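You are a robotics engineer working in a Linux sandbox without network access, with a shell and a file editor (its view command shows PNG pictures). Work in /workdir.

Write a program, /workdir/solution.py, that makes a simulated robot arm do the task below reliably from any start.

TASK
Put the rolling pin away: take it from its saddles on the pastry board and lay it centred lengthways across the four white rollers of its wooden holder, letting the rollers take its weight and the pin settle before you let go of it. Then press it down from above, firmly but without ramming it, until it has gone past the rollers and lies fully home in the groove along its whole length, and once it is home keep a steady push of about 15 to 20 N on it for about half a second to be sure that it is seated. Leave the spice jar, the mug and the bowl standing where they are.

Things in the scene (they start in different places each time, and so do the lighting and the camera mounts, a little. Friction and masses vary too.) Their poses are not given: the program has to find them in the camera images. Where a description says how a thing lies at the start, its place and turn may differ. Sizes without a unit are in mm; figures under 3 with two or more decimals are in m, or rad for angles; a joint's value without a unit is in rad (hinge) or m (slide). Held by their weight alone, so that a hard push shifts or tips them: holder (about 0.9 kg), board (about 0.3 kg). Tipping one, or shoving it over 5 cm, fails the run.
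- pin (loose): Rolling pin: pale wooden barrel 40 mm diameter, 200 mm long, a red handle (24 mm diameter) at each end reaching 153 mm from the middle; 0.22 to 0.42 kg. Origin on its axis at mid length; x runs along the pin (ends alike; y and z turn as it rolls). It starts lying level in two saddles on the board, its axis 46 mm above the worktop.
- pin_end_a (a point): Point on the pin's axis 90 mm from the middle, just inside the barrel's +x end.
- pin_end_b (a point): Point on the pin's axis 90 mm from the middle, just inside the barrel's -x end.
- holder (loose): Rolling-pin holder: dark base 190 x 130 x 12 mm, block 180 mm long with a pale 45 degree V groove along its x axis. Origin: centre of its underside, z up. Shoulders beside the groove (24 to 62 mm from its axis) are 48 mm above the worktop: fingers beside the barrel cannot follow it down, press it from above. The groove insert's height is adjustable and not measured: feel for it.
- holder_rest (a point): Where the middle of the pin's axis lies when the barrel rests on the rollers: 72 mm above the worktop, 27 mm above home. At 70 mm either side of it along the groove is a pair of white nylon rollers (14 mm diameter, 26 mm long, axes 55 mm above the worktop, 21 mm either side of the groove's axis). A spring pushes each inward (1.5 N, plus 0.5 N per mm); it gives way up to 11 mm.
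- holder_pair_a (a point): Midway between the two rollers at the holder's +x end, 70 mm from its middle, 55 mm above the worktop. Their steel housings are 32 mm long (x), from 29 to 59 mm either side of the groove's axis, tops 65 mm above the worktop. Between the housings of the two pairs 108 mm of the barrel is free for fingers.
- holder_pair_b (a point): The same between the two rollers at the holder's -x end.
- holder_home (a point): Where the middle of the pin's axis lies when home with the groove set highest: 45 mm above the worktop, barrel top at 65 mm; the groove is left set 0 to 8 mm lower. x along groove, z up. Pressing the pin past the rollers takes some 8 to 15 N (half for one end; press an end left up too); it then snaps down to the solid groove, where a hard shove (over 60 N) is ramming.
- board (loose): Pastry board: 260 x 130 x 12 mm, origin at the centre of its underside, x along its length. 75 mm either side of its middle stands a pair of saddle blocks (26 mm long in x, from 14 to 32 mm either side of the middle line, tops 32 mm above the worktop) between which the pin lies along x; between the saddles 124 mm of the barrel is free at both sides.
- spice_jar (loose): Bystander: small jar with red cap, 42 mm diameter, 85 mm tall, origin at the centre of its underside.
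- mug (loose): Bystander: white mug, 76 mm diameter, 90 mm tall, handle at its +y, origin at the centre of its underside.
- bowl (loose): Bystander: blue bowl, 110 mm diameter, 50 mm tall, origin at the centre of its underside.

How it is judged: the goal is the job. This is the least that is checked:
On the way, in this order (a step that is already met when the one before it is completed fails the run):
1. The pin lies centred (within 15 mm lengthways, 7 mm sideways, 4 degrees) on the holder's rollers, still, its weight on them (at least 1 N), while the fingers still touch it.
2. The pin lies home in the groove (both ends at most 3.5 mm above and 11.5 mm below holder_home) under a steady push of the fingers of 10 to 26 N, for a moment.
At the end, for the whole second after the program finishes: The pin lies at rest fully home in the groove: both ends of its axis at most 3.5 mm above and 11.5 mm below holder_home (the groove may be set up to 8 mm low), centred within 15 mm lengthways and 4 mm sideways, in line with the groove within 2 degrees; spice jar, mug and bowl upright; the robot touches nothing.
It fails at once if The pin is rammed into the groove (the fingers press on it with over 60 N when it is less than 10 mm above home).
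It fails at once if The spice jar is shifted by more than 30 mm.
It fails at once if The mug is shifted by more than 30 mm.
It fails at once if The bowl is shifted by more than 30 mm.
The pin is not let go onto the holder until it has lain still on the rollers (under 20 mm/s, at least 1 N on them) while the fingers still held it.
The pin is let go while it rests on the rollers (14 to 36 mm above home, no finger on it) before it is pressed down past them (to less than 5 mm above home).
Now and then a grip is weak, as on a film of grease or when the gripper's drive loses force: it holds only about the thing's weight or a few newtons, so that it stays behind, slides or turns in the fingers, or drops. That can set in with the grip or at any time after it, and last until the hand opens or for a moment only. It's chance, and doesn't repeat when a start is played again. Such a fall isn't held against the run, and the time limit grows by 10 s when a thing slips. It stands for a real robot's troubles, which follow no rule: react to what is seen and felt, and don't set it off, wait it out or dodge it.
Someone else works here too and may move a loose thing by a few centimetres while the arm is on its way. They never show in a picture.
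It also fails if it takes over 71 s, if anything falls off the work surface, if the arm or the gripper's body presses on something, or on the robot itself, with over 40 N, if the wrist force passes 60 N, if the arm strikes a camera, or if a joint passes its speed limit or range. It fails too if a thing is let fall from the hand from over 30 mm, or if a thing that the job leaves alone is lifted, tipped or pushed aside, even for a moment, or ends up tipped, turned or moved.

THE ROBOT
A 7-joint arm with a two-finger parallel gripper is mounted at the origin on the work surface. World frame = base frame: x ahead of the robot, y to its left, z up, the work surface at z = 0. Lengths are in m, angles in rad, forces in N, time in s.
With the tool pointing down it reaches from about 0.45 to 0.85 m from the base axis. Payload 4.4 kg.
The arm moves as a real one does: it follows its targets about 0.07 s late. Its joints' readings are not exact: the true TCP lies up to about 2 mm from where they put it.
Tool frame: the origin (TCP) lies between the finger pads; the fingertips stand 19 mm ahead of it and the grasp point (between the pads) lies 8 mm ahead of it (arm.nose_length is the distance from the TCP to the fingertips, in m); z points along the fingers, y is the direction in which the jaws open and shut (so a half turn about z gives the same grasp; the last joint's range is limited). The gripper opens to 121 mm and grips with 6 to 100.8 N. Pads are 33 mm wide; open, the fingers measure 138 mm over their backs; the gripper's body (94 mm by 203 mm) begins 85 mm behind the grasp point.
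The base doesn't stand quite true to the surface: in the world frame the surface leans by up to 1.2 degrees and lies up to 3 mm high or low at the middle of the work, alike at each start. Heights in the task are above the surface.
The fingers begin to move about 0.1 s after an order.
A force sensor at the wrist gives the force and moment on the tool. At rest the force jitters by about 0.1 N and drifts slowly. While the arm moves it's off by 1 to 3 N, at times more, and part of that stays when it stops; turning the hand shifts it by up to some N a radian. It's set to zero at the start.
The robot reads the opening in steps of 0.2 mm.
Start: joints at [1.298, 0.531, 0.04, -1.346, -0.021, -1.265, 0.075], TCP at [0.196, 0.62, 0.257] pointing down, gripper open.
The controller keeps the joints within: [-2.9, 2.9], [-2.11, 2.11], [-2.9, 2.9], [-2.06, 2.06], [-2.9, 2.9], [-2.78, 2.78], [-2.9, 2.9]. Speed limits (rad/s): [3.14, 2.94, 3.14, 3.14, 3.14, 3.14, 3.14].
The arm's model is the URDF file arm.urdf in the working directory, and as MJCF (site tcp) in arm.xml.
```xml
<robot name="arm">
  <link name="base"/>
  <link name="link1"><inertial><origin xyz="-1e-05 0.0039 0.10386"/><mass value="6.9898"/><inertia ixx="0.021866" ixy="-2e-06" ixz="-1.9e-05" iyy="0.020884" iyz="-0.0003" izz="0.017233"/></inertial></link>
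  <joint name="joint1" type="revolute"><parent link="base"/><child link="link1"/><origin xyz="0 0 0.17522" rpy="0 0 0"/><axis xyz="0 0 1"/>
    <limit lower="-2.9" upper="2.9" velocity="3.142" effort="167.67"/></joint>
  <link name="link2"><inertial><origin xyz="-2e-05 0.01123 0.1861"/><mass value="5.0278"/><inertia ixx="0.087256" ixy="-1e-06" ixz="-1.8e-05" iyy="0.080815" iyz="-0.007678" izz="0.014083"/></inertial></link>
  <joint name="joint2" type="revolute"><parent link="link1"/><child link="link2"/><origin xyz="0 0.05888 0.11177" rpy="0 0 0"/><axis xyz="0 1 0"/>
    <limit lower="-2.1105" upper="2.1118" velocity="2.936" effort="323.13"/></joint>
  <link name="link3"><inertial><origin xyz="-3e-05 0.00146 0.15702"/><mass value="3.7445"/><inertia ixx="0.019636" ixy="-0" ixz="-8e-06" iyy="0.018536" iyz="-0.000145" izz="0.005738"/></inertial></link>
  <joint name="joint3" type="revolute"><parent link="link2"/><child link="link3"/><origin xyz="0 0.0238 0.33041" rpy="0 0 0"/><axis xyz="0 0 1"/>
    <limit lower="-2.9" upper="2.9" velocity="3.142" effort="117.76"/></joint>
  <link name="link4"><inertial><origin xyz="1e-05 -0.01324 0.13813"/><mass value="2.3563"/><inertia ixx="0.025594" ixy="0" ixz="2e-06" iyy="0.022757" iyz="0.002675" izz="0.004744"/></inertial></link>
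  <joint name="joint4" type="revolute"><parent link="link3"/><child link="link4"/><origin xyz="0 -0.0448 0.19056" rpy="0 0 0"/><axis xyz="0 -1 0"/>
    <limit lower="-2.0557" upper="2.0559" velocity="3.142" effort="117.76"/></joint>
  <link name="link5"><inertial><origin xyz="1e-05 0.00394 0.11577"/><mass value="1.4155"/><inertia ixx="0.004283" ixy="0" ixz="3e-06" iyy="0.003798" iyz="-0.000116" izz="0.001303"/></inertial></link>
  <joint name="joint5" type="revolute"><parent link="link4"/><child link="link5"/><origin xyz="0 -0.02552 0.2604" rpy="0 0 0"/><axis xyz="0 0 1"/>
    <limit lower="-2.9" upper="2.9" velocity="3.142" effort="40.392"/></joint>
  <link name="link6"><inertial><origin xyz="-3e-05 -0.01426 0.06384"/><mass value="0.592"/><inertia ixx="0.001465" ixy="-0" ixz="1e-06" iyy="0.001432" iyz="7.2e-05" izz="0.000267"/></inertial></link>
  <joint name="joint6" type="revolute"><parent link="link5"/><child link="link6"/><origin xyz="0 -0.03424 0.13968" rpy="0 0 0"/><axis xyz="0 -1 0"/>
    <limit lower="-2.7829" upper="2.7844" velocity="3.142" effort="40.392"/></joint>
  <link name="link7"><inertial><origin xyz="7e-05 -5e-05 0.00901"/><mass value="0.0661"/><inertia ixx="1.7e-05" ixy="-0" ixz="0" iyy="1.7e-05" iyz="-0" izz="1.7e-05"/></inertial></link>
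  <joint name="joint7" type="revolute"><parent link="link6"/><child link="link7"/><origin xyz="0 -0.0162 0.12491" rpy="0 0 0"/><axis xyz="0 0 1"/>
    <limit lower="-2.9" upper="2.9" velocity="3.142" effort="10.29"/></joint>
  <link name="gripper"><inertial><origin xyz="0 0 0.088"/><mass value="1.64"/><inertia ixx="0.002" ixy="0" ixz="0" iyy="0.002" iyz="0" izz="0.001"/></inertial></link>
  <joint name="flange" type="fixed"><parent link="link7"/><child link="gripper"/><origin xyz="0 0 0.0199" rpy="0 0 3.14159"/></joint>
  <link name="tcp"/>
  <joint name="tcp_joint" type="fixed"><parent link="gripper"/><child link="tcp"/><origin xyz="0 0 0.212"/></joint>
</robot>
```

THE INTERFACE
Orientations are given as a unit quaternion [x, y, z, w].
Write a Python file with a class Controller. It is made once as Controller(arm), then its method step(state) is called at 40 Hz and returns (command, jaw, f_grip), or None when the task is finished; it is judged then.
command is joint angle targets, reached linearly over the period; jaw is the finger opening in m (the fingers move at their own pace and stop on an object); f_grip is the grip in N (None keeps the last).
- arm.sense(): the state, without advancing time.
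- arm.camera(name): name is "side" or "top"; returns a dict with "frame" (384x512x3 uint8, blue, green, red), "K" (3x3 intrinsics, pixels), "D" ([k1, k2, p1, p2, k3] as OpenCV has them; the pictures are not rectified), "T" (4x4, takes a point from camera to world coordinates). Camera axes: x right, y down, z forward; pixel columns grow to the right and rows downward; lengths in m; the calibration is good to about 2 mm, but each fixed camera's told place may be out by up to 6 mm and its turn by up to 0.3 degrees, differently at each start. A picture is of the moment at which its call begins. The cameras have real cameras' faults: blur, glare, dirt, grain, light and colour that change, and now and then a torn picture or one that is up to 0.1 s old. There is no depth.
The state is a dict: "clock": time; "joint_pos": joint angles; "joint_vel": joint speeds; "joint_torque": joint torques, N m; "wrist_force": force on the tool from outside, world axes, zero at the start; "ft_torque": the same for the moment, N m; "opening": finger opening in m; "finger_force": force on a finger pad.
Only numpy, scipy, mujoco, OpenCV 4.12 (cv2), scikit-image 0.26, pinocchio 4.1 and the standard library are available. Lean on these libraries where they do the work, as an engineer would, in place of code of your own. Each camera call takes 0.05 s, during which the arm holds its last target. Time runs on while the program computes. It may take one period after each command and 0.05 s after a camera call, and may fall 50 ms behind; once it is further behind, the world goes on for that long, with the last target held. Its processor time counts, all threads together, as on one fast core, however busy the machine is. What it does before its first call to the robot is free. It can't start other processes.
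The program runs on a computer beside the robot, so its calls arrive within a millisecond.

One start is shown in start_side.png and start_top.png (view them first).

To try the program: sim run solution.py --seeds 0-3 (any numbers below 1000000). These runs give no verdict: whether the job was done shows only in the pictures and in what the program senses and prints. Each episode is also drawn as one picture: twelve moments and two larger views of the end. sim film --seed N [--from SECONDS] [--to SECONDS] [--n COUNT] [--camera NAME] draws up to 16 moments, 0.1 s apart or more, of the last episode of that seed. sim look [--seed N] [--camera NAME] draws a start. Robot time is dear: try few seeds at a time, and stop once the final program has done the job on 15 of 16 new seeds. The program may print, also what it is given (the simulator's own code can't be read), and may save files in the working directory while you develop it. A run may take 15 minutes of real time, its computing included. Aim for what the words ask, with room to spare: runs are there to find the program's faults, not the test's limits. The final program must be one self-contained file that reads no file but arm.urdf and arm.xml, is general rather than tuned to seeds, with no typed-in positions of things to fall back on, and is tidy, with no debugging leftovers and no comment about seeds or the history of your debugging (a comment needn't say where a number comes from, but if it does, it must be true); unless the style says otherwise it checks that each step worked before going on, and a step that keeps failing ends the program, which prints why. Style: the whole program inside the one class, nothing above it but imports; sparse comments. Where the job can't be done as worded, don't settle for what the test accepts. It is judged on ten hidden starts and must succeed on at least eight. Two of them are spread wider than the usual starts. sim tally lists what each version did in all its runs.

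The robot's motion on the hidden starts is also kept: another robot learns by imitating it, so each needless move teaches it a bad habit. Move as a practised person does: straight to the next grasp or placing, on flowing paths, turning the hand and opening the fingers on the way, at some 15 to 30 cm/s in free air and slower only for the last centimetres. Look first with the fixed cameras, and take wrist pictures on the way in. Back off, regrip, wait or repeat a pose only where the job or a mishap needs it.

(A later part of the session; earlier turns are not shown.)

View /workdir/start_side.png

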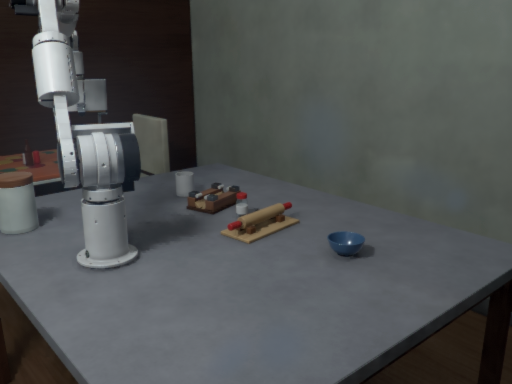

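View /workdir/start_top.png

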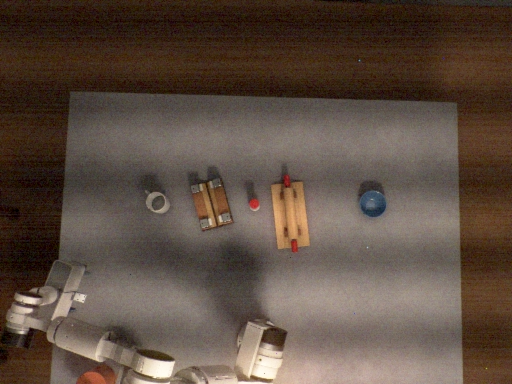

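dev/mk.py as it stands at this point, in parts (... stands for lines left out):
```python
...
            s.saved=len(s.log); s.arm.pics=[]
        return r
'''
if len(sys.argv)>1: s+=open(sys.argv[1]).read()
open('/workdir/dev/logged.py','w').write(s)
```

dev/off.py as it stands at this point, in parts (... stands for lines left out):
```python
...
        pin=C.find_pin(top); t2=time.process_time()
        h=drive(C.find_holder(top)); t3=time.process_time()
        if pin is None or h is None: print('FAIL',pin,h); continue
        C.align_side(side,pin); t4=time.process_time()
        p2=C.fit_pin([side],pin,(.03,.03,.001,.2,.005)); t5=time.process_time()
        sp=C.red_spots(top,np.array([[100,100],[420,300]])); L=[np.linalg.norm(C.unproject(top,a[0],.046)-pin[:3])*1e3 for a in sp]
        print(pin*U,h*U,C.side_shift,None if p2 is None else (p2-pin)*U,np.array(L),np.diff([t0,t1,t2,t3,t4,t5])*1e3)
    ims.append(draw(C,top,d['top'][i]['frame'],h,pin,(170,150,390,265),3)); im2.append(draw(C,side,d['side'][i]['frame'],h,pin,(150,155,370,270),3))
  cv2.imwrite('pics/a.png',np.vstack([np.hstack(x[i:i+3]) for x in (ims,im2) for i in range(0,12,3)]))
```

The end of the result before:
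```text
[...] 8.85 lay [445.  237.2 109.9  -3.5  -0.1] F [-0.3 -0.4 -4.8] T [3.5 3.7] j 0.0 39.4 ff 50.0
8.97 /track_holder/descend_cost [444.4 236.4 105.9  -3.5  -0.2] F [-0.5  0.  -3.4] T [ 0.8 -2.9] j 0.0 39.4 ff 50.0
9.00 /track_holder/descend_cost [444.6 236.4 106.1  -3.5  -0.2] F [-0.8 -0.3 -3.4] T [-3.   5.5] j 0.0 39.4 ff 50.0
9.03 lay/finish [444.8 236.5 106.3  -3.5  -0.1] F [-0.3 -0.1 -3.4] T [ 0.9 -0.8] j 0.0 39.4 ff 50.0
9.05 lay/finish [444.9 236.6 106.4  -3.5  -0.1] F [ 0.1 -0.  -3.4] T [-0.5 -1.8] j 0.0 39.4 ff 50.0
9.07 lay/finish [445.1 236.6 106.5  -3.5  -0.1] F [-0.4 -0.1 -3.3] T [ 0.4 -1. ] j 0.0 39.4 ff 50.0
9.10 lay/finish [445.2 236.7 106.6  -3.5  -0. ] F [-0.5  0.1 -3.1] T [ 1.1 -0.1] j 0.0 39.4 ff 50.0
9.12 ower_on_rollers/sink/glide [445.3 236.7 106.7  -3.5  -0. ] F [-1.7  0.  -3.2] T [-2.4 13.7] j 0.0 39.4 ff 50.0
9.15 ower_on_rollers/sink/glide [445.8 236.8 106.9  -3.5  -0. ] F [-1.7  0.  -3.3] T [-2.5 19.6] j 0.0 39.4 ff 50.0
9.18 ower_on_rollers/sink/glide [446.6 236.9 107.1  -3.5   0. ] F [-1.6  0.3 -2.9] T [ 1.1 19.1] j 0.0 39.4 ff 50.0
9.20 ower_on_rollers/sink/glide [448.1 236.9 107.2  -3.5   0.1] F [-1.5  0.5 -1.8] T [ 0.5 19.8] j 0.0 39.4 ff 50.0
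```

```bash
cd /workdir; cp solution.py dev/v1.py; cat > solution.py <<'E'
import itertools

import cv2
import mujoco
import numpy as np
from scipy.spatial.transform import Rotation


class Controller:
    """Lays the rolling pin on its holder's rollers and presses it home.

    A pose is [x, y, z, yaw, pitch] in the worktop's frame. The hand's pose is that of the point
    DEPTH behind its fingertips. The job is a generator that yields once per control period.
    """

    class Failure(Exception):
        pass

    DT = 0.025
    SPEED, ACCEL, TURN_SPEED = 0.28, 0.8, 1.2
    LEAN = (0.0078, -0.0093, -0.0046)  # worktop z = a x + b y + c, from touching it at five points
    WRIST, SENSOR = 0.36, 0.22  # from the hand back to the wrist's bend and to the force sensor

    RADIUS, HALF_BARREL, HANDLE, HANDLE_RADIUS = 0.020, 0.100, 0.131, 0.012
    Z_SADDLES, Z_REST, Z_HOME, Z_CAP, Z_CLEAR = 0.046, 0.072, 0.045, 0.080, 0.135
    DEPTH, PAD, FINGER = 0.017, 0.0165, 0.0085
    JAW_OPEN, GRIP, PUSH = 0.086, 60.0, 17.5

    # Boxes (body, lower corner, upper corner) round the parts of the arm that hide things.
    ARM_BOXES = (
        ("link3", (-0.06, -0.06, -0.10), (0.06, 0.06, 0.12)),
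        ("link4", (-0.06, -0.05, -0.06), (0.06, 0.14, 0.065)),
        ("link4", (-0.025, -0.045, 0.0), (0.025, 0.0, 0.17)),
        ("link5", (-0.042, -0.042, -0.09), (0.042, 0.042, 0.05)),
        ("link6", (-0.04, -0.04, -0.04), (0.04, 0.11, 0.04)),
        ("gripper", (-0.03, -0.03, -0.12), (0.03, 0.03, 0.0)),
        ("gripper", (-0.037, -0.1, 0.0), (0.037, 0.1, 0.135)),
        ("gripper", (-0.07, -0.02, 0.09), (0.0, 0.02, 0.14)),
    )

    def __init__(self, arm):
        self.arm = arm
        self.model = mujoco.MjModel.from_xml_path("arm.xml")
        self.data = mujoco.MjData(self.model)
        a, b, c = self.LEAN
        self.table_R, self.table_p = Rotation.from_rotvec([b, -a, 0]).as_matrix(), np.array([0, 0, c])
        self.reach = arm.nose_length - self.DEPTH

        self.job = self.state = self.q = self.hand = None
        self.moves, self.pace, self.velocity = [], 1.0, np.zeros(3)
        self.jaw, self.grip = self.JAW_OPEN, self.GRIP
        self.grip_at, self.grip_tilt, self.width = np.zeros(3), 0.0, 2 * self.RADIUS  # in the pin's frame
        self.blocked, self.laid = [], False

        self.pin = self.holder = self.board = self.cap = None
        self.bias = np.zeros(3)  # where the hand finds a thing, less where the top camera sees it
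        self.side_shift = np.zeros((4, 2))  # pixels, affine in space; aligns the side camera to the top one
        self.looks = {}
        x, y = np.meshgrid(np.arange(0.2, 0.95, 0.005), np.arange(-0.65, 0.65, 0.005), indexing="ij")
        self.area = np.stack([x, y, np.full_like(x, 0.05)], -1)
        self.model_things()

    def step(self, state):
        self.state = state
        if self.job is None:
            self.q = np.array(state["joint_pos"], float)
            self.hand = self.measured_hand()
            self.job = self.run()
        try:
            next(self.job)
        except StopIteration:
            return None
        self.advance()
        self.q = self.solve(self.hand)
        return self.q.copy(), self.jaw, self.grip

    # ---- the job ----

    def run(self):
        try:
            yield from self.survey()
            for _ in range(6):
                if self.in_holder(self.pin, self.Z_HOME - 0.004):
                    print("The pin has fallen past the rollers and can't be lifted out; seating it as it lies.")
                    self.laid = True
                elif not (self.laid and self.in_holder(self.pin, self.Z_REST)):
                    self.laid = (yield from self.pick()) and (yield from self.lay())
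                if self.laid and (yield from self.press_home()):
                    return
                yield from self.recover()
            raise self.Failure("the pin is still not home after six tries")
        except self.Failure as why:
            print("Giving up:", why)
            yield from self.halt()

    def survey(self):
        for _ in range(8):
            top, side = self.look()
            self.pin = self.find_pin(top)
            self.holder = None if self.pin is None else (yield from self.find_holder(top))
            if self.holder is not None:
                self.board = self.pin * [1, 1, 0, 1, 0]
                self.align_side(side)
                self.learn_holder([top, side])
                return
            yield from self.wait(0.2)
        raise self.Failure("the pin or the holder is not to be seen")

    def pick(self):
        in_saddles = np.linalg.norm(self.pin[:3] - self.board[:3] - [0, 0, self.Z_SADDLES]) < 0.008
        self.plan_grip()
        yield from self.travel(self.hand_for(self.pin) + [0, 0, 0.062, 0, 0])

        views = self.look()
        seen = self.fit_pin(views, self.pin, (0.03, 0.03, 0.001, 0.2, 0.005))
        if seen is None and in_saddles:
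            return False
        if seen is not None and (np.linalg.norm((seen - self.pin)[:2]) > 0.008 or abs(seen[3] - self.pin[3]) > 0.04):
            if not in_saddles:
                return False
            self.pin, self.board = seen, seen * [1, 1, 0, 1, 0]
        self.hide_pin(views, self.pin)
        yield from self.track_holder(views)
        self.plan_grip()
        target = self.hand_for(self.pin)
        yield from self.steer(target)

        if not (yield from self.straddle(target[2], 0.12 if in_saddles else 0.025)):
            self.blocked.append(self.grip_at[0])
            return False
        self.check_reach()
        for _ in range(2):
            if (yield from self.close_on_pin()):
                return True
            yield from self.release()
        return False

    def plan_grip(self):
        """Choose the hold nearest the pin's middle that leaves room for both fingers."""
        self.pin = self.turned(self.pin, self.goal()[3])
        R = self.axes(self.pin)
        places = (0, 0.015, -0.015, 0.03, -0.03, self.HANDLE, -self.HANDLE)
        for along, lift, gap in itertools.product(places, (0, 0.005, 0.01), (0.023, 0.015, 0.009)):
            radius = self.RADIUS if abs(along) < self.HALF_BARREL else self.HANDLE_RADIUS
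            sides = np.linspace(radius, radius + gap + self.FINGER + 0.003, 6)
            tips = itertools.product(along + np.linspace(-0.02, 0.02, 5), np.r_[sides, -sides], [lift - self.DEPTH])
            tips = self.pin[:3] + np.array(list(tips)) @ R.T
            in_reach = 0.42 < np.linalg.norm(tips.mean(0)[:2]) < 0.85
            if in_reach and along not in self.blocked and (tips[:, 2] > self.heights(tips) + 0.002).all():
                break
        else:
            raise self.Failure("there is no room for the fingers beside the pin")

        # Close to the base the elbow can't fold far enough unless the wrist leans outward.
        self.grip_tilt = 0.0
        for pose, least in ((self.pin, 0.49), (self.turned(self.holder, self.pin[3]), 0.505)):
            u = self.axes(pose)[:2, 0]
            spot = pose[:2] + along * u
            outward = u @ spot / np.linalg.norm(spot)
            tilt = np.clip((least - np.linalg.norm(spot)) / self.WRIST / max(abs(outward), 0.5), 0, 0.25)
            if tilt > abs(self.grip_tilt):
                self.grip_tilt = -tilt * np.sign(outward)
        self.grip_at = np.array([along, 0, lift + self.PAD * abs(self.grip_tilt)])
        self.width, self.jaw = 2 * radius, 2 * (radius + gap)
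        self.grip = self.GRIP if radius == self.RADIUS else 100.0

    def straddle(self, z, speed):
        """Bring the open fingers down beside the pin; False if they meet something on the way."""
        zero = self.force()
        while self.goal()[2] > z:
            if (self.force() - zero)[2] > 6:
                yield from self.halt()
                short = self.measured_hand()[2] + 0.002 - z
                deep_enough = short + self.grip_at[2] < 0.011
                self.move_by([0, 0, z + short - self.hand[2] + (0 if deep_enough else 0.03), 0, 0])
                yield from self.finish()
                self.grip_at[2] += short
                return deep_enough
            if self.goal()[2] < z + 0.008:
                self.jaw = min(self.jaw, self.width + 0.036)
            yield from self.sink(z + 0.0005, 0.01, speed)
        yield from self.halt()
        return True

    def close_on_pin(self):
        """Close slowly; the first finger to touch tells how far the hand must step to centre itself."""
        across = self.axes(self.hand)[:, 1]
        zero, start, offset = self.side_force(), self.hand[:3].copy(), None
        while self.jaw > self.width - 0.012 and self.state["opening"] > self.width + 0.001:
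            if offset is None and self.state["finger_force"] > 0.15 and abs(self.side_force() - zero) > 0.25:
                offset = np.sign(self.side_force() - zero) * (self.state["opening"] - self.width + 0.001) / 2
                self.bias += offset * across
            left = 0 if offset is None else abs(offset) - 0.002 - abs((self.hand[:3] - start) @ across)
            self.jaw -= 0.05 * self.DT
            yield from self.glide(across * np.sign(offset or 0) * np.clip(left / 0.06, 0, 0.03))
        self.jaw = 0.0
        for _ in range(20):
            yield from self.glide(np.zeros(3))
            if self.state["finger_force"] > 0.7 * self.grip and not self.velocity.any():
                return self.holding()
        return False

    def holding(self):
        return abs(self.state["opening"] - self.width) < 0.005

    def release(self):
        self.jaw = self.width + 0.014
        for _ in range(20):
            yield
            if self.state["opening"] > self.width + 0.003:
                return
        raise self.Failure("the fingers don't open")

    def lay(self):
        for attempt in range(4):
            rest = self.turned(self.holder, self.goal()[3]) + [0, 0, self.Z_REST, 0, 0]
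            if not (yield from self.travel(self.hand_for(rest) + [0, 0, 0.045, 0, 0], self.holding)):
                return False
            views = self.look()
            seen = self.gauge_grip(views)
            self.hide_pin(views, seen)
            if not (yield from self.track_holder(views)):
                if not (yield from self.stand_aside(0.6, self.holding)):
                    return False
                yield from self.refind_holder(self.look())
                continue
            target = self.hand_for(self.turned(self.holder, self.goal()[3]) + [0, 0, self.Z_REST, 0, 0])
            yield from self.steer(target)
            settled = yield from self.lower_on_rollers(target[2])
            if not self.holding():
                return False
            self.check_reach()
            if settled or self.in_holder(self.gauge_grip(self.look()), self.Z_REST):
                self.pin = self.pin_in(self.hand)
                yield from self.release()
                return True
        raise self.Failure("the pin will not settle on the rollers")

    def gauge_grip(self, views):
        """See how the pin now lies in the fingers, in case it has slid or turned; returns its pose."""
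        hand = np.r_[views[-1]["hand"][:3], self.hand[3:]]
        pin = self.pin_in(hand)
        seen = self.fit_pin(views, pin, (0.004, 0.004, 0.008, 0.005, 0.2))
        for pitch in (0, 0.5, -0.5):
            if seen is None:
                seen = self.fit_pin(views, pin + [0, 0, 0, 0, pitch], (0.025, 0.005, 0.015, 0.005, 0.3))
        if seen is not None:
            pin = np.where(np.abs(seen - pin) > [0, 0, 0.006, np.inf, 0.035], seen, pin)
            self.grip_at = (hand[:3] - self.bias - pin[:3]) @ self.axes(pin)
            self.grip_tilt = np.clip(hand[4] - pin[4], -0.7, 0.7)
        return pin

    def lower_on_rollers(self, z):
        """Lower until the rollers bear the pin, letting them steer it in between them."""
        across = self.axes(self.hand)[:, 1]
        samples, load = [(self.force()[2], self.side_force())], 0
        while self.goal()[2] > z + 0.009 and load < 4 and self.holding():
            yield from self.sink(z + 0.015, 0.018, 0.09)
            samples.append((self.force()[2], self.side_force()))
            load = samples[-1][0] - np.median(samples, 0)[0]
        zero, felt, still = np.median(samples[-16:], 0), np.zeros(2), 0
        for _ in range(140):
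            if still >= 16 or not self.holding():
                break
            felt += 0.6 * ((self.force()[2], self.side_force()) - zero - felt)
            load, side = felt
            sideways = np.sign(side) * np.clip(0.008 * (abs(side) - 0.6), 0, 0.015)
            down = np.interp(load, (1.0, 2.2, 4.0, 9.0), (0.014, 0.0015, 0, -0.004))
            if self.hand[2] < z - 0.005:
                down = min(down, 0)
            still = still + 1 if load > 2.2 and abs(sideways) < 0.005 else 0
            yield from self.glide(across * sideways - [0, 0, down])
        yield from self.halt()
        return still >= 16 and abs(self.measured_hand()[2] - z) < 0.004

    def press_home(self):
        """Press the middle of the barrel, and then any end left up; False if the pin isn't on the holder."""
        self.pin = self.turned(self.pin, self.goal()[3])
        self.grip_tilt = np.clip(self.grip_tilt, -0.25, 0.25)
        tips = self.RADIUS + self.DEPTH + self.PAD * abs(self.grip_tilt)
        self.grip_at = np.array([0, 0, tips])
        rest = np.r_[self.pin[:2], self.Z_REST, self.pin[3], 0]
        above = self.hand_for(rest) + [0, 0, 0.007, 0, 0]
        yield from self.close_above(above)
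        if not self.in_holder(self.pin, self.Z_HOME - 0.004):
            seen = self.fit_pin(self.look(), rest, (0.015, 0.006, 0.008, 0.03, 0.1))
            if seen is not None and not self.in_holder(seen, self.Z_REST):
                return False

        along, end = 0.0, 1
        for _ in range(5):
            height = yield from self.push(tips)
            self.move_by([0, 0, above[2] + 0.01 - self.hand[2], 0, 0])
            yield from self.finish()
            if height is None:
                return False
            if along:
                along = 0.0
            else:
                seen = self.fit_pin(self.look(), np.r_[rest[:2], height, rest[3:]], (0.008, 0.003, 0.006, 0.01, 0.2))
                pitch = 0 if seen is None else seen[4]
                if height < self.Z_HOME + 0.0035 and abs(pitch) < 0.09:
                    return True
                end = np.sign(pitch) if abs(pitch) > 0.05 else -end
                along = 0.06 * end
            self.move_to(above + np.r_[along * self.axes(rest)[:, 0], 0, 0])
            yield from self.finish()
        raise self.Failure("the pin will not go fully home")

    def close_above(self, pose):
        """Draw the fingers up off the pin and shut them over it."""
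        if np.linalg.norm((pose - self.goal())[:2]) > 0.02:
            self.move_by([0, 0, max(pose[2] + 0.01 - self.goal()[2], 0), 0, 0])
            yield from self.finish(0.15)
            self.jaw = 0.0
            yield from self.travel(pose)
        else:
            self.move_to(pose)
            while self.hand[2] < pose[2] - 0.010:
                yield
            self.jaw = 0.0
        yield from self.finish()

    def push(self, tips):
        """Press down until the pin has borne a steady push; returns its height, or None if it isn't there."""
        zero, steady = self.force()[2], 0
        samples = []
        for _ in range(360):
            height = self.measured_hand()[2] - tips
            if height > self.Z_REST + 0.002:
                samples.append(self.force()[2])
                zero = np.median(samples)
            load = self.force()[2] - zero
            steady = steady + 1 if abs(load - self.PUSH) < 2 else 0
            if steady >= 24 or height < self.Z_HOME - 0.014:
                self.velocity[:] = 0
                return height if steady else None
            if height > self.Z_HOME + 0.006 and load < self.PUSH - 2:
                yield from self.sink(self.Z_HOME + tips + 0.003, 0.01, 0.03)
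            else:
                yield from self.glide([0, 0, -0.01 if load < 3 else 0.0004 * (load - self.PUSH)])
        raise self.Failure("the push on the pin does not steady")

    def recover(self):
        """Get the hand free, and find where the pin has come to rest."""
        yield from self.halt()
        yield from self.wait(0.3)
        if self.jaw == 0 and self.state["finger_force"] > 1 and self.state["opening"] > 0.01:
            zero = self.force()[2]
            while self.force()[2] - zero < 2.5 and self.hand[2] > self.RADIUS:
                yield from self.sink(0, 0.025, 0.025)
            yield from self.halt()
            self.width = self.state["opening"]
            yield from self.release()
        self.jaw = max(self.jaw, 0.056)

        for pose in (self.board + [0, 0, self.Z_SADDLES, 0, 0], self.holder + [0, 0, self.Z_REST, 0, 0]):
            if np.linalg.norm((pose - self.hand)[:2]) < 0.1:
                seen = self.fit_pin(self.look(), pose, (0.01, 0.005, 0.005, 0.03, 0.03))
                if seen is not None and (np.abs(seen - pose) < [0.008, 0.008, 0.005, 0.04, 0.04]).all():
                    self.pin = seen * [1, 1, 0, 1, 0] + pose * [0, 0, 1, 0, 0]
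                    return

        for turn in (0.6, 0.6):
            yield from self.stand_aside(turn)
            before, misses = None, 0
            for _ in range(25):
                views = self.look()
                seen = self.locate_fallen(views)
                if seen is not None and before is not None and np.linalg.norm((seen - before)[:3]) < 0.003:
                    if np.linalg.norm((seen - self.pin)[:2]) > 0.02:
                        self.blocked = []
                    self.pin = seen
                    self.hide_pin(views, seen)
                    yield from self.refind_holder(views)
                    return
                before, misses = seen, misses + (seen is None)
                if misses > 2:
                    break
                yield from self.wait(0.15)
        raise self.Failure("the pin is not to be seen at rest")

    def stand_aside(self, turn, safe=None):
        """Swing to the left, out of the top camera's way."""
        goal = self.goal()
        bearing = np.arctan2(goal[1], goal[0])
        aside = min(bearing + turn, 1.3)
        pose = np.r_[0.56 * np.cos(aside), 0.56 * np.sin(aside), 0.17, goal[3] + aside - bearing, goal[4]]
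        arrived = yield from self.travel(pose, safe)
        yield from self.halt()
        return arrived

    def refind_holder(self, views):
        if not (yield from self.track_holder(views)):
            self.holder = yield from self.find_holder(views[0])
            if self.holder is None:
                raise self.Failure("the holder is not to be seen")
            self.learn_holder(views)

    def in_holder(self, pin, z):
        offset = (pin[:3] - self.holder[:3]) @ self.axes(self.holder) - [0, 0, z]
        errors = np.abs(np.r_[offset, self.half_turn(pin[3] - self.holder[3]), pin[4]])
        return (errors < [0.012, 0.010, 0.009, 0.07, 0.07]).all()

    def check_reach(self):
        if np.linalg.norm((self.measured_hand() - self.hand)[:3]) > 0.008:
            raise self.Failure("the arm can't reach where it has to")

    # ---- motion ----

    def advance(self):
        """Moves overlap and add to the gliding velocity, so that corners are rounded."""
        self.hand[:3] += self.velocity * self.DT
        for move in self.moves:
            move["time"] += self.pace * self.DT
            done = self.progress(move["time"], move["ramp"], move["length"])
            self.hand += (done - move["done"]) * move["change"]
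            self.hand[:2] += 4 * (done * (1 - done) - move["done"] * (1 - move["done"])) * move["bow"]
            move["done"] = done
        self.moves = [move for move in self.moves if move["time"] < move["length"]]

    @staticmethod
    def progress(time, ramp, length):
        def ramped(t):
            t = max(t, 0)
            return t - ramp / 2 if t > ramp else (t - ramp / np.pi * np.sin(np.pi * t / ramp)) / 2
        return (ramped(time) - ramped(time - length + ramp)) / (length - ramp)

    def goal(self):
        return self.hand + sum((1 - move["done"]) * move["change"] for move in self.moves)

    def move_by(self, change, delay=0.0, bow=(0, 0)):
        """Start a move after a delay; returns how long from now it will end."""
        distance = max(np.linalg.norm(change[:3]), np.abs(change[3:]).max() * self.SPEED / self.TURN_SPEED)
        ramp = max(0.15, np.pi / 2 * min(self.SPEED, np.sqrt(2 / np.pi * distance * self.ACCEL)) / self.ACCEL)
        length = ramp + max(ramp, distance / self.SPEED)
        self.moves.append({"change": np.array(change, float), "bow": np.array(bow), "time": -delay,
                           "ramp": ramp, "length": length, "done": 0.0})
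        return delay + length

    def move_to(self, pose):
        self.move_by(pose - self.goal())

    def travel(self, pose, safe=None):
        """Go to a pose over the top of everything on the worktop; False if the check fails on the way."""
        start = self.goal()
        change = pose - start
        near = np.linalg.norm(change[:2]) < 0.03 and abs(change[3]) < 0.2
        level = pose[2] if near else max(self.Z_CLEAR, pose[2])
        rise, drop, delay = max(level - start[2], 0), level - pose[2], 0
        if rise:
            delay = max(self.move_by([0, 0, rise, 0, change[4]]) - 0.5, min(4 * rise, 0.25))
            change[4] = 0
        change[2] += drop - rise
        middle = start[:2] + change[:2] / 2
        radius = np.linalg.norm(middle)
        end = self.move_by(change, delay, middle / radius * (0 if near else max(0.5 - radius, 0)))
        self.move_by([0, 0, -drop, 0, 0], end - 0.4)
        return (yield from self.finish(0.06, safe))

    def steer(self, pose):
        """Correct everything but the height, holding back the descent if the correction is large."""
        change = (pose - self.goal()) * [1, 1, 0, 1, 1]
        self.move_by(change)
        if np.linalg.norm(change * [1, 1, 0, 0.1, 0.1]) > 0.008:
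            yield from self.finish(0.25)

    def finish(self, early=0.0, safe=None):
        """Wait for the moves to end, or nearly; stops them if the check fails."""
        while any(move["length"] - move["time"] > early for move in self.moves):
            if safe and not safe():
                yield from self.halt()
                return False
            yield from self.glide(np.zeros(3))
        return True

    def halt(self):
        while (self.moves and self.pace > 0) or self.velocity.any():
            self.pace = max(self.pace - 0.08, 0)
            yield from self.glide(np.zeros(3))
        self.moves, self.pace = [], 1.0

    def glide(self, velocity):
        limit = 0.6 * self.DT
        self.velocity = np.clip(velocity, self.velocity - limit, self.velocity + limit)
        yield

    def sink(self, z, slow, fast):
        """One period of a descent that is down to the slow speed at the given height."""
        yield from self.glide([0, 0, -min(fast, np.sqrt(slow ** 2 + 0.5 * max(self.goal()[2] - z, 0)))])

    def wait(self, seconds):
        for _ in range(round(seconds / self.DT)):
            yield

    # ---- geometry, kinematics and forces ----

    @staticmethod
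    def axes(pose):
        """Columns: along the pin, across it, and up."""
        cy, sy, cp, sp = np.cos(pose[3]), np.sin(pose[3]), np.cos(pose[4]), np.sin(pose[4])
        return np.array([[cy * cp, -sy, -cy * sp], [sy * cp, cy, -sy * sp], [sp, 0, cp]])

    @staticmethod
    def half_turn(angle):
        return (angle + np.pi / 2) % np.pi - np.pi / 2

    @staticmethod
    def corners(low, high):
        return np.array(list(itertools.product(*zip(low, high))))

    def turned(self, pose, yaw):
        """The same pose, taken end for end if that is nearer to a yaw and the wrist allows it."""
        yaw += self.half_turn(pose[3] - yaw)
        twist = yaw - np.arctan2(pose[1], pose[0])
        if abs(twist) > 2.2:
            yaw -= np.sign(twist) * np.pi
        return np.r_[pose[:3], yaw, pose[4] * np.cos(yaw - pose[3])]

    def hand_for(self, pin):
        return pin + np.r_[self.bias + self.axes(pin) @ self.grip_at, 0, self.grip_tilt]

    def pin_in(self, hand):
        pin = hand - [0, 0, 0, 0, self.grip_tilt]
        return pin - np.r_[self.bias + self.axes(pin) @ self.grip_at, 0, 0]

    def heights(self, points):
        """Top of the holder, board or jar under each point."""
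        things = [(self.holder, self.holder_boxes), (self.board, self.board_boxes)]
        if self.cap is not None:
            things.append((np.r_[self.cap[:2], 0, self.pin[3], 0], np.array([[(-0.025, -0.025, 0), (0.025, 0.025, 0.085)]])))
        top = np.zeros(len(points))
        for pose, boxes in things:
            local = ((points - pose[:3]) @ self.axes(pose))[:, None, :2]
            inside = ((local > boxes[:, 0, :2]) & (local < boxes[:, 1, :2])).all(2)
            top = np.maximum(top, (inside * boxes[:, 1, 2]).max(1))
        return top

    def forward(self, q):
        self.data.qpos[:] = q
        mujoco.mj_kinematics(self.model, self.data)
        return self.data.site_xpos[0].copy(), self.data.site_xmat[0].reshape(3, 3).copy()

    def measured_hand(self, state=None):
        p, R = self.forward((state or self.state)["joint_pos"])
        p, u = (p + self.reach * R[:, 2] - self.table_p) @ self.table_R, R[:, 0] @ self.table_R
        return np.r_[p, np.arctan2(u[1], u[0]), np.arcsin(u[2])]

    def solve(self, pose):
        R_goal = self.table_R @ (self.axes(pose) * [1, -1, -1])
        p_goal = self.table_R @ pose[:3] + self.table_p - self.reach * R_goal[:, 2]
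        q, J = self.q.copy(), np.zeros((6, 7))
        for _ in range(2):
            p, R = self.forward(q)
            mujoco.mj_comPos(self.model, self.data)
            mujoco.mj_jacSite(self.model, self.data, J[:3], J[3:], 0)
            error = np.r_[p_goal - p, Rotation.from_matrix(R_goal @ R.T).as_rotvec()]
            inverse = J.T @ np.linalg.inv(J @ J.T + 1e-5 * np.eye(6))
            elbow_up = -0.02 * q[2] * np.eye(7)[2]
            q += inverse @ (error - J @ elbow_up) + elbow_up
        q = self.q + (q - self.q) / max(1, np.abs(q - self.q).max() / (2.2 * self.DT))
        return np.clip(q, *(0.99 * self.model.jnt_range.T))

    def force(self):
        return np.asarray(self.state["wrist_force"]) @ self.table_R

    def side_force(self):
        """Force across the jaws, taken from the moment because that is the quieter signal."""
        return np.asarray(self.state["ft_torque"]) @ self.axes(self.hand)[:, 0] / self.SENSOR

    # ---- vision: pictures ----

    def look(self):
        return [self.picture("top"), self.picture("side")]

    def picture(self, name):
        """A white-balanced picture as maps of colour, with the arm masked out."""
        state = self.arm.sense()
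        shot = self.arm.camera(name)
        T, frame = np.asarray(shot["T"]), shot["frame"]
        view = {"name": name, "K": np.asarray(shot["K"], float), "D": np.asarray(shot["D"], float),
                "R": self.table_R.T @ T[:3, :3], "eye": (T[:3, 3] - self.table_p) @ self.table_R,
                "hand": self.measured_hand(state), "clear": np.ones(frame.shape[:2], np.float32)}
        fingers = tuple(("gripper", (-0.017, y - 0.004, 0.135), (0.017, y + 0.004, 0.229))
                        for y in np.array([1, -1]) * (state["opening"] / 2 + 0.004))
        for body, low, high in self.ARM_BOXES + fingers:
            link = self.data.body(body)
            points = self.corners(low, high) @ link.xmat.reshape(3, 3).T + link.xpos
            self.hide(view, (points - self.table_p) @ self.table_R)

        u, v = np.clip(self.project(view, self.area[::6, ::6]), 0, (511, 383)).astype(int).T
        white = np.maximum(np.median(frame[v, u].reshape(-1, 3), 0), 1)
        mix = np.array([[-1, 0, 1], [1, -2, 1], [1 / 3, 1 / 3, 1 / 3]]) / white
        warm, red, light = cv2.split(cv2.transform(cv2.GaussianBlur(frame.astype(np.float32), (5, 5), 0.7), mix))
        light += 0.3
        warm /= light
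        view["red"] = red / light - 0.2 * np.maximum(warm, 0)
        light = cv2.log(light)
        view["maps"] = [warm, light - cv2.blur(light, (15, 15))]
        return view

    def hide(self, view, points):
        outline = cv2.convexHull(self.project(view, points).round().astype(np.int32))
        cv2.fillConvexPoly(view["clear"], outline, 0)

    def hide_pin(self, views, pin):
        for view in views:
            self.hide(view, self.corners((-0.153, -0.016, -0.018), (0.153, 0.016, 0.018)) @ self.axes(pin).T + pin[:3])

    def project(self, view, points):
        p = (points - view["eye"]) @ view["R"]
        x, y = p[..., 0] / p[..., 2], p[..., 1] / p[..., 2]
        r2, K = x * x + y * y, view["K"]
        gain = 1 + r2 * (view["D"][0] + r2 * view["D"][1])
        pixels = np.stack([K[0, 0] * x * gain + K[0, 2], K[1, 1] * y * gain + K[1, 2]], -1)
        return pixels + points @ self.side_shift[:3] + self.side_shift[3] if view["name"] == "side" else pixels

    @staticmethod
    def unproject(view, pixel, z):
        ray = view["R"] @ np.r_[cv2.undistortPoints(np.array([[pixel]]), view["K"], view["D"]).ravel(), 1]
        return view["eye"] + ray * (z - view["eye"][2]) / ray[2]

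    @staticmethod
    def sample(image, pixels):
        return cv2.remap(image, pixels.astype(np.float32), None, cv2.INTER_LINEAR)

    def align_side(self, side):
        """Shift the side picture to agree with the top one, both at the pin and at the holder."""
        self.side_shift[:] = 0
        marks = self.handle_pixels(side, self.pin)
        if self.cap is not None:
            cap = self.project(side, self.cap)
            apart = np.linalg.norm(marks - cap, axis=1) > 14
            marks = np.vstack([marks, cap]) if apart.all() else marks[apart]
        spots = self.red_spots(side, np.vstack([marks - 14, marks + 14]))
        shifts = np.array([s - m for m in marks for s, _ in spots if np.linalg.norm(s - m) < 10])
        if len(shifts):
            agree = np.linalg.norm(shifts[:, None] - shifts, axis=2) < 1.5
            self.side_shift[3] = shifts[agree[agree.sum(1).argmax()]].mean(0)

        points, unevenness = self.face_test(side, self.holder)
        pixels = self.project(side, points @ self.axes(self.holder).T + self.holder[:3])
        steps = np.linspace(-1.5, 1.5, 11) * (1 if len(shifts) else 4)
        trials = np.array(list(itertools.product(steps, steps)))
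        extra = trials[unevenness(np.array([self.sample(m, pixels + trials[:, None]) for m in side["maps"]])).argmin()]
        if len(shifts):
            line = (self.holder - self.pin)[:3] * [1, 1, 0]
            self.side_shift += np.outer(np.r_[line, -line @ self.pin[:3]] / (line @ line), extra)
        else:
            self.side_shift[3] = extra

    # ---- vision: the pin, by its red handles ----

    def red_spots(self, view, region):
        """Whole red patches in the box round some pixels, as (centre, second moments), reddest first."""
        red, edge = view["red"], 14
        u0, v0 = np.maximum(region.min(0).astype(int), edge)
        u1, v1 = np.minimum(region.max(0).astype(int), np.array(red.shape[::-1]) - edge - 1)
        if u1 <= u0 or v1 <= v0:
            return []
        part = cv2.GaussianBlur(red[v0:v1, u0:u1], (5, 5), 1.2)
        rows, cols = np.nonzero((part == cv2.dilate(part, np.ones((7, 7)))) & (part > 0.13))
        peaks, spots = part[rows, cols], []
        for i in np.argsort(-peaks)[:8]:
            u, v = u0 + cols[i], v0 + rows[i]
            window = np.s_[v - edge:v + edge + 1, u - edge:u + edge + 1]
            labels = cv2.connectedComponents((red[window] > 0.5 * peaks[i]).astype(np.uint8))[1]
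            patch = (labels > 0) & (labels == labels[edge, edge])
            if peaks[i] < 0.3 * peaks.max() or not 12 < patch.sum() < 170 or view["clear"][window][patch].mean() < 0.9:
                continue
            m = cv2.moments(np.clip(red[window] / peaks[i] - 0.5, 0, 0.25) * patch)
            centre = np.array([m["m10"], m["m01"]]) / m["m00"] + (u - edge, v - edge)
            if all(np.linalg.norm(centre - other) > 4 for other, _ in spots):
                spots.append((centre, np.array([[m["mu20"], m["mu11"]], [m["mu11"], m["mu02"]]]) / m["m00"]))
        return spots

    def handle_pixels(self, view, pose):
        """Middle of the part of each handle that the barrel does not hide."""
        R, points, middles = self.axes(pose), self.handle_points, []
        for end in (1, -1):
            frame = R * [end, 1, 1]
            eye, weight = (view["eye"] - pose[:3]) @ frame, np.ones(len(points))
            if eye[0] < 0:
                rays = eye - points
                at_face = points + rays * ((self.HALF_BARREL - points[:, :1]) / rays[:, :1])
                weight = np.clip(0.5 + (np.hypot(*at_face[:, 1:].T) - self.RADIUS) / 0.006, 1e-3, 1)
            middles.append(pose[:3] + frame @ (weight @ points / weight.sum()))
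        return self.project(view, np.array(middles))

    def find_pin(self, top):
        """Search the whole work area for two handles with wood between; a spare red spot is the jar's cap."""
        spots = self.red_spots(top, self.project(top, self.area[::10, ::10]).reshape(-1, 2))
        best, best_score = None, 0
        for i, j in itertools.combinations(range(len(spots)), 2):
            a, b = (self.unproject(top, spots[k][0], self.Z_SADDLES) for k in (i, j))
            along = (spots[i][0] - spots[j][0]) / np.linalg.norm(spots[i][0] - spots[j][0])
            slender = min(along @ spots[k][1] @ along / np.trace(spots[k][1]) for k in (i, j))
            wood = self.sample(top["maps"][0], np.linspace(spots[i][0], spots[j][0], 20)[None, 4:-4])
            score = slender - 0.55 - 4 * abs(np.linalg.norm(a - b) - 2 * self.HANDLE)
            if score > best_score and np.median(wood) > 0.1:
                best, best_score = (i, j, a, b), score
        if best is None:
            return None
        i, j, a, b = best
        spare = [s for k, (s, spread) in enumerate(spots) if k not in (i, j) and np.linalg.eigvalsh(spread)[0] > 4]
        if spare:
            self.cap = self.unproject(top, spare[0], self.Z_CAP)
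        return np.r_[(a + b) / 2, self.half_turn(np.arctan2(*(a - b)[1::-1])), 0]

    def locate_fallen(self, views):
        pin = self.find_pin(views[0])
        if pin is None:
            return None
        under = np.array(list(itertools.product(np.linspace(-0.1, 0.1, 21), (-0.015, 0, 0.015), [0])))
        pin[2] = (self.heights(pin[:3] + under @ self.axes(pin).T) + np.sqrt(self.RADIUS ** 2 - under[:, 1] ** 2)).max()
        pin = self.fit_pin(views, pin, (0.015, 0.015, 0.025, 0.05, 0.2))
        if pin is not None:
            pin[4] *= abs(pin[4]) > 0.03
            pin[2] = max(pin[2], self.RADIUS + self.HALF_BARREL * abs(pin[4]))
        return pin

    def fit_pin(self, views, prior, spread):
        """The pose near a prior that explains the handles seen, or None if they don't settle it."""
        sights = []
        for view in views:
            marks = self.handle_pixels(view, prior)
            spots = [s for s, _ in self.red_spots(view, np.vstack([marks - 22, marks + 22]))]
            if self.cap is not None:
                spots = [s for s in spots if np.linalg.norm(s - self.project(view, self.cap)) > 9]
            for end, mark in enumerate(marks):
                own = [s for s in spots if np.linalg.norm(s - mark) < min(22, np.linalg.norm(s - marks[1 - end]))]
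                if own:
                    sights.append((view, end, min(own, key=lambda s: np.linalg.norm(s - mark))))
        if len(sights) == 1:
            view, end, spot = sights[0]
            return prior.copy() if np.linalg.norm(self.handle_pixels(view, prior)[end] - spot) < 1.2 else None
        for count in (len(sights), len(sights) - 1):
            if count >= 2:
                fits = [self.fit_sights(s, prior, spread) for s in itertools.combinations(sights, count)]
                pose, misfit = min(fits, key=lambda fit: fit[1])
                if misfit < 6 * count:
                    return pose
        return None

    def fit_sights(self, sights, prior, spread):
        """Gauss-Newton; the prior's spread is along the pin, across it, up, in yaw and in pitch."""
        basis = np.eye(5)
        basis[:3, :3] = self.axes(np.r_[prior[:4], 0])
        basis *= spread

        def residual(k):
            pose = prior + basis @ k
            return np.concatenate([k] + [(self.handle_pixels(v, pose)[end] - spot) / 0.5 for v, end, spot in sights])

        k = np.zeros(5)
        r = residual(k)
        J = np.array([(residual(0.05 * d) - r) / 0.05 for d in np.eye(5)]).T
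        for _ in range(3):
            k -= np.linalg.lstsq(J, r, rcond=None)[0]
            r = residual(k)
        return prior + basis @ k, r @ r

    # ---- vision: the holder, by a model of its faces ----

    def model_things(self):
        self.handle_points = np.array([
            (self.HANDLE + s, 0.008 * np.cos(t), 0.008 * np.sin(t))
            for s in np.linspace(-0.02, 0.02, 9) for t in np.arange(6) * np.pi / 3])

        board, holder = [((-130, -65, 0), (130, 65, 12))], [((-95, -65, 0), (95, 65, 12))]
        for y in (1, -1):
            holder.append(((-90, 24 * y, 12), (90, 62 * y, 48)))
            for x in (1, -1):
                board.append(((62 * x, 14 * y, 12), (88 * x, 32 * y, 32)))
                holder.append(((54 * x, 29 * y, 48), (86 * x, 59 * y, 65)))
                holder.append(((57 * x, 14.5 * y, 50), (83 * x, 27.5 * y, 60)))
        self.board_boxes, self.holder_boxes = (np.sort(np.array(b, float), axis=1) / 1000 for b in (board, holder))

        faces = [((-0.09, 0.003 * y, 0.016), (0.18, 0, 0), (0, 0.021 * y, 0.021)) for y in (1, -1)]
        faces.append(((-0.09, -0.003, 0.015), (0.18, 0, 0), (0, 0.006, 0)))
        for low, high in self.holder_boxes:
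            for axis, level in ((2, high), (0, low), (0, high), (1, low), (1, high)):
                faces.append((np.where(np.arange(3) == axis, level, low), *np.delete(np.diag(high - low), axis, 0)))
        points = []
        for origin, a, b in faces:
            s, t = ((np.arange(n) + 0.5) / n for n in (max(1, round(np.linalg.norm(e) / 0.0045)) for e in (a, b)))
            points.append((np.add(origin, s[:, None, None] * a) + t[:, None] * b).reshape(-1, 3))
        self.faces = np.repeat(np.arange(len(points)), [len(p) for p in points])
        self.points = np.vstack(points)

        x, y = np.meshgrid(*[np.arange(-24, 25) * 0.005] * 2, indexing="ij")
        self.templates = []
        for yaw in np.radians(np.arange(-90, 90, 10)):
            s, t = abs(x * np.cos(yaw) + y * np.sin(yaw)), abs(y * np.cos(yaw) - x * np.sin(yaw))
            wood = (s < 0.092) & (t < 0.063) & ~((s > 0.054) & (t > 0.014))
            wood = cv2.GaussianBlur(wood.astype(np.float32), (5, 5), 1)
            self.templates.append((yaw, (wood - wood.mean()) / (49 * wood.std())))

    def facing(self, view, pose):
        """Which of the holder's points neither the holder itself nor anything masked hides."""
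        rays = (view["eye"] - pose[:3]) @ self.axes(pose) - self.points
        start, inverse = (self.points + 2e-4 * rays).T.copy(), 1 / rays.T.copy()
        seen = self.holder_colours(view, pose[None], self.points)[1][0] > 0.5
        for low, high in self.holder_boxes:
            a, b = (low[:, None] - start) * inverse, (high[:, None] - start) * inverse
            seen &= np.maximum(np.minimum(a, b).max(0), 0) > np.maximum(a, b).min(0)
        return seen

    def face_test(self, view, pose):
        """Visible points, and a cost that is least when each face's points are of one colour."""
        seen = self.facing(view, pose)
        members = self.faces[seen][:, None] == np.unique(self.faces[seen])
        members = (members / np.sqrt(members.sum(0))).astype(np.float32)
        return self.points[seen], lambda colours: ((colours ** 2).sum(2) - ((colours @ members) ** 2).sum(2)).sum(0)

    def holder_colours(self, view, poses, points):
        """For each pose: the colour maps at the points, and whether the points are in the clear."""
        c, s = np.cos(poses[:, 3:4]), np.sin(poses[:, 3:4])
        x, y, z = points.T
        world = np.stack([poses[:, :1] + c * x - s * y, poses[:, 1:2] + s * x + c * y, poses[:, 2:3] + z], -1)
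        pixels = self.project(view, world)
        return np.array([self.sample(m, pixels) for m in view["maps"]]), self.sample(view["clear"], pixels)

    @staticmethod
    def pose_grid(pose, shifts, turns):
        x, y, yaw = (grid.ravel() for grid in np.meshgrid(shifts, shifts, turns))
        return pose + np.stack([x, y, 0 * x, yaw, 0 * x], 1)

    def refine(self, cost, pose, strides):
        steps = np.array([-1, 0, 1])
        for stride in strides:
            poses = self.pose_grid(pose, steps * stride, steps * stride / 0.09)
            pose = poses[cost(poses).argmin()]
        return pose

    def find_holder(self, top):
        """Search the whole work area for the outline of the holder's wood, then fit its faces."""
        warm = np.maximum(self.sample(top["maps"][0], self.project(top, self.area)), 0)
        variance = cv2.blur(warm * warm, (49, 49)) - cv2.blur(warm, (49, 49)) ** 2
        contrast = 49 * np.sqrt(variance[24:-24, 24:-24] + 1e-3)
        best, pose = 0.6, None
        for yaw, template in self.templates:
            _, score, _, (col, row) = cv2.minMaxLoc(cv2.matchTemplate(warm, template, cv2.TM_CCORR) / contrast)
            if score > best:
                best, pose = score, np.r_[self.area[row + 24, col + 24, :2], 0, yaw, 0]
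        if pose is None:
            return None
        yield
        points, unevenness = self.face_test(top, pose)
        if len(points) < 500:
            return None
        return self.refine(lambda poses: unevenness(self.holder_colours(top, poses, points)[0]),
                           pose, (0.004, 0.004, 0.002, 0.002, 0.001, 0.001, 0.0005))

    def hide_jar(self, views):
        for view in views:
            if self.cap is not None and np.linalg.norm(view["eye"] - self.cap) < np.linalg.norm(view["eye"] - self.holder[:3]):
                self.hide(view, self.corners((-0.02, -0.02, -self.Z_CAP), (0.02, 0.02, 0.005)) + self.cap)

    def learn_holder(self, views):
        self.hide_jar(views)
        for view in views:
            points = np.random.default_rng(0).permutation(self.points[self.facing(view, self.holder)])[:700]
            if len(points) > 200:
                self.looks[view["name"]] = points, self.holder_colours(view, self.holder[None], points)[0]

    def holder_mismatch(self, views, poses, count=None):
        """Near 0 where the pictures show the holder as it was learnt, near 1 where they do not."""
        total, weight = 10 + np.zeros(len(poses)), 20
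        for view in views:
            if view["name"] in self.looks:
                points, learnt = self.looks[view["name"]]
                colours, clear = self.holder_colours(view, poses, points[:count])
                error = ((colours - learnt[:, :, :count]) ** 2).sum(0) / learnt.var(2).sum()
                total = total + (clear * error / (error + 0.4)).sum(1)
                weight = weight + clear.sum(1)
        return total / weight

    def track_holder(self, views):
        """Follow the holder if it has been moved; False if the pictures don't show where it is."""
        def cost(poses):
            return self.holder_mismatch(views, poses)

        self.hide_jar(views)
        before = cost(self.holder[None])[0]
        if before < 0.2:
            return True
        candidates = [self.holder]
        for i, turn in enumerate(np.linspace(-0.3, 0.3, 7)):
            poses = self.pose_grid(self.holder, np.linspace(-0.06, 0.06, 16), [turn])
            candidates.append(poses[self.holder_mismatch(views, poses, 150).argmin()])
            if i % 4 == 2:
                yield from self.glide([0, 0, -0.02])
        pose = candidates[cost(np.array(candidates)).argmin()]
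        pose = self.refine(cost, pose, (0.004, 0.004, 0.002, 0.002, 0.002, 0.001, 0.001))
        after = cost(pose[None])[0]
        if after > 0.45:
            return False
        if after < before - 0.05:
            self.holder = pose
            if self.holder_colours(views[0], pose[None], self.points)[1].mean() > 0.95:
                self.learn_holder(views)
        return True
E
python - <<'E'
s=open('/workdir/dev/mk.py').read()
s=s.replace("if len(sys.argv)>1","""s+='''
import inspect
U=np.array([1e3,1e3,1e3,57.3,57.3])
def fmt(x): return 'None' if x is None else np.array2string(np.array(x,float),precision=1,suppress_small=True)
def wrap(name,show):
    f=getattr(Base,name)
    if inspect.isgeneratorfunction(f):
        def g(s,*a,**k):
            b=(None if s.holder is None else s.holder.copy()); r=yield from f(s,*a,**k); print('%.2f'%s.state['clock'],name,show(s,r,a,b)); return r
    else:
        def g(s,*a,**k):
            r=f(s,*a,**k); print('%.2f'%s.state['clock'],name,show(s,r,a,None)); return r
    g.__name__=name; setattr(Controller,name,g)
wrap('survey',lambda s,r,a,b:(fmt(s.pin*U),fmt(s.holder*U),s.cap))
wrap('fit_pin',lambda s,r,a,b:fmt(None if r is None else (r-a[1])*U))
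wrap('track_holder',lambda s,r,a,b:'%s %s %s'%(r,fmt((s.holder-b)*U),s.holder_mismatch(a[0],np.array([b,s.holder]))))
wrap('close_on_pin',lambda s,r,a,b:'%s bias %s at %s tilt %.2f'%(r,fmt(s.bias*1e3),fmt(s.grip_at*1e3),s.grip_tilt))
wrap('lower_on_rollers',lambda s,r,a,b:'%s z %.1f vs %.1f; rel %s'%(r,s.measured_hand()[2]*1e3,a[0]*1e3,fmt((s.pin_in(s.hand)[:3]-s.holder[:3])@s.axes(s.holder)*1e3)))
wrap('push',lambda s,r,a,b:r)
wrap('press_home',lambda s,r,a,b:r)
wrap('recover',lambda s,r,a,b:fmt(s.pin*U))
'''
if len(sys.argv)>1""")
open('/workdir/dev/mk.py','w').write(s)
s=open('/workdir/dev/off.py').read()
s=s.replace("C.boxes","C.holder_boxes").replace("C.align_side(side,pin)","C.pin=pin; C.holder=h; C.align_side(side)").replace("C.side_shift,","C.side_shift[3],None if C.cap is None else C.cap*1e3,").replace("range(4):\n        C","(0,3):\n        C")
open('/workdir/dev/off.py','w').write(s)
E
OMP_NUM_THREADS=1 python dev/off.py | awk 'NF' | sed 's/  */ /g' | cut -c1-190
python - <<'E'
import sys; sys.path.insert(0,'/workdir/dev')
from lg import *
for k,t,h in (('339303198',5.9,(581,-147)),('320139264',2.3,(632,91)),('006145813',5.8,(643,-81))):
    log,_=load(k); l=min(log,key=lambda l:abs(l[1]['clock']-t)); print(l[3][:3]*1e3-np.r_[h,0])
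E
```

```text
[559.8 81.5 46. -15.5 0. ] [ 595. -199.5 0. 8.1 0. ] [-0.7 1.3] [458.4 -44. 80. ] [ 2. 2.1 -0. -0.5 -0. ] [160.3 131. 131. ] [11.6 2. 37.5 11.8 2.5]
[559.9 81.5 46. -15.5 0. ] [ 595. -199.5 0. 8.1 0. ] [-0.7 1.3] [458.4 -43.9 80. ] [ 2. 2.2 -0. -0.5 -0. ] [160.2 130.9 130.9] [ 8.3 1.9 32.5 11.5 2.2]
[ 533.1 -275. 46. 14. 0. ] [444.5 239.5 0. -3.5 0. ] [4.7 1.9] [593. -27.6 80. ] [-0.3 -0.2 0. 0.1 0.1] [255.4 131.5 131.5] [ 5.3 1.7 31. 9.3 2.2]
[ 533.1 -275. 46. 14.1 0. ] [444.5 239.5 0. -3.5 0. ] [4.7 1.9] [593.1 -27.8 80. ] [-0.3 -0.2 0. 0.1 0.1] [255.3 131.6 131.6] [ 5.1 1.8 34.3 11.1 2.4]
[536.6 290.2 46. -5.2 0. ] [ 603.5 -203. 0. -12.2 0. ] [0.1 0.2] [608.1 35.6 80. ] [ 4.1 5.2 0. 0.4 -0. ] [264.9 130.4 130.4] [ 7.1 1.6 37.2 12.3 2.5]
[536.6 290.2 46. -5.2 0. ] [ 603.5 -203. 0. -12.2 0. ] [0.2 0. ] [608.2 35.5 80. ] [ 4.3 5.6 -0. 0.4 -0. ] [265.1 130.5 130.5] [ 7.9 1.5 35.9 10.4 2.4]
[ 489.5 -298.2 46. -0.1 0. ] [632. 91. 0. -12.5 0. ] [-0.9 0.6] [629.2 -37.2 80. ] [-0.1 -0.1 0. 0.2 0. ] [298.1 131.2 131.2] [ 5.6 1.7 36.8 9.5 2. ]
[ 489.5 -298.1 46. -0.1 0. ] [632. 91. 0. -12.2 0. ] [-0.9 0.7] [629.1 -37. 80. ] [-0.1 -0.1 0. 0.2 0. ] [298.1 131.1 131.1] [ 5.6 1.5 34.2 9.3 2. ]
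[ 519. -268.5 46. -23.2 0. ] [520.5 167.5 0. -17.1 0. ] [-0.7 -1.4] [682.7 3.1 80. ] [ 3. 1.5 -0. 0.3 -0. ] [320.5 130.8 130.8] [ 5.7 1.5 37.6 10.8 2.3]
[ 518.9 -268.5 46. -23.2 0. ] [520.5 167.5 0. -17.1 0. ] [-0.6 -1.4] [682.7 3. 80. ] [ 2.7 1.4 -0. 0.2 -0. ] [320.4 130.8 130.8] [ 7.9 1.8 37.3 11. 2.5]
[482.8 265. 46. 5. 0. ] [ 581. -147. 0. -16.2 0. ] [-2.3 -1.4] [606.7 30.1 80. ] [ 5.6 6.2 0. -0.4 0. ] [267.6 132.6 132.6] [ 5.5 1.6 33. 11.3 2.1]
[482.5 265.5 46. 5. 0. ] [ 581. -147. 0. -16.2 0. ] [-2.2 -1.4] [606.6 30. 80. ] [0. 0. 0. 0. 0.] [268.4 132.1 132.1] [ 5.3 1.5 32.6 11.5 0.7]
[509.6 152.6 46. 12.7 0. ] [ 587. -172.5 0. -5.9 0. ] [-0.2 -1.7] [638.4 39.3 80. ] [ 3.3 2.7 0. -0.3 0. ] [174.8 130.5 130.5 569.7 468.5 557.7] [ 5. 1.6 40.8 12.8 2.7]
[508.6 151.5 46. 12.3 0. ] [ 587. -172.5 0. -5.9 0. ] [-0.1 -1.8] [637.6 40. 80. ] [3.4 3.5 0. 0.2 0. ] [131.6 173.7 131.6 533.1] [ 5.4 1.6 36.7 11.7 2.7]
[515.4 212.5 46. 20.8 0. ] [643. -81. 0. -4.5 0. ] [0.6 1.7] [506.5 9.5 80. ] [ 2.7 3.6 0.1 -0.5 0.1] [131.2 202.9 131.2] [ 5.8 1.8 40.3 11.4 2.4]
[515.6 212.6 46. 20.8 0. ] [642.5 -82. 0. -4.6 0. ] [0.6 1.7] [506.6 9.4 80. ] [ 2.6 3.4 0.1 -0.4 0.1] [131.2 203.2 131.2] [ 6.6 2.1 40. 12.8 2.7]
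[ 545.2 -223.3 46. -38.2 0. ] [498. 260.5 0. 11.9 0. ] [-2.9 -0.3] [581.1 -34.6 80. ] [ 1.7 2.5 -0.1 -0.1 -0. ] [192.8 131.6 131.6] [ 5.8 1.4 38.4 13.2 2.4]
[ 545.2 -223.3 46. -38.2 0. ] [498. 260.5 0. 11.9 0. ] [-2.8 -0.4] [581. -34.7 80. ] [ 1.5 2.2 -0.1 -0.1 -0. ] [192.7 131.7 131.7] [ 5.7 1.5 43.2 12.6 2.8]
[ 553.5 -130.7 46. 11.1 0. ] [508.5 284. 0. 14.9 0. ] [-4.2 0.6] [655.8 45.4 80. ] [ 1.6 1.3 0. -0.4 0. ] [207.6 132.1 132.1] [ 6.3 1.7 41.2 11. 2.6]
[ 552.7 -129.3 46. 10.9 0. ] [508.5 284. 0. 15.2 0. ] [-4.1 0.6] [656.3 45.4 80. ] [ 2. 0.8 0. -0.2 0. ] [132.2 207. 132.2 240.8] [ 6.2 2.3 40.8 13. 2.4]
[516. 132.2 46. -41.2 0. ] [ 565. -227.5 0. -13.2 0. ] [ 1.4 -2.3] [498.6 -50.3 80. ] [0. 0. 0. 0. 0.] [183.7 130.8 130.8] [ 7. 1.7 39.4 11.7 0.8]
[516. 132.5 46. -41.5 0. ] [ 565. -227.5 0. -13.2 0. ] [ 1.4 -2.2] [498.8 -50.4 80. ] [0. 0. 0. 0. 0.] [184.1 130.4 130.4] [ 6.6 1.8 34.9 11.3 0.9]
[524.8 105. 46. -0.1 0. ] [ 583. -269. 0. 12.2 0. ] [4.3 0.1] None [-2.1 13.6 0.2 -8.5 0.1] [146. 130.8 130.8] [ 6.2 1.7 40.1 14.3 2.7]
[525. 105. 46. -0. 0.] [ 583. -269. 0. 12.2 0. ] [4.3 0.2] None [-2.1 13.7 0.2 -8.6 0.1] [145.9 130.7 130.7] [ 6.7 1.9 36.9 12. 2.5]
[-38.  159.  136.1]
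[-186.1  141.7  203. ]
[-60.2 138.9 136.3]
```

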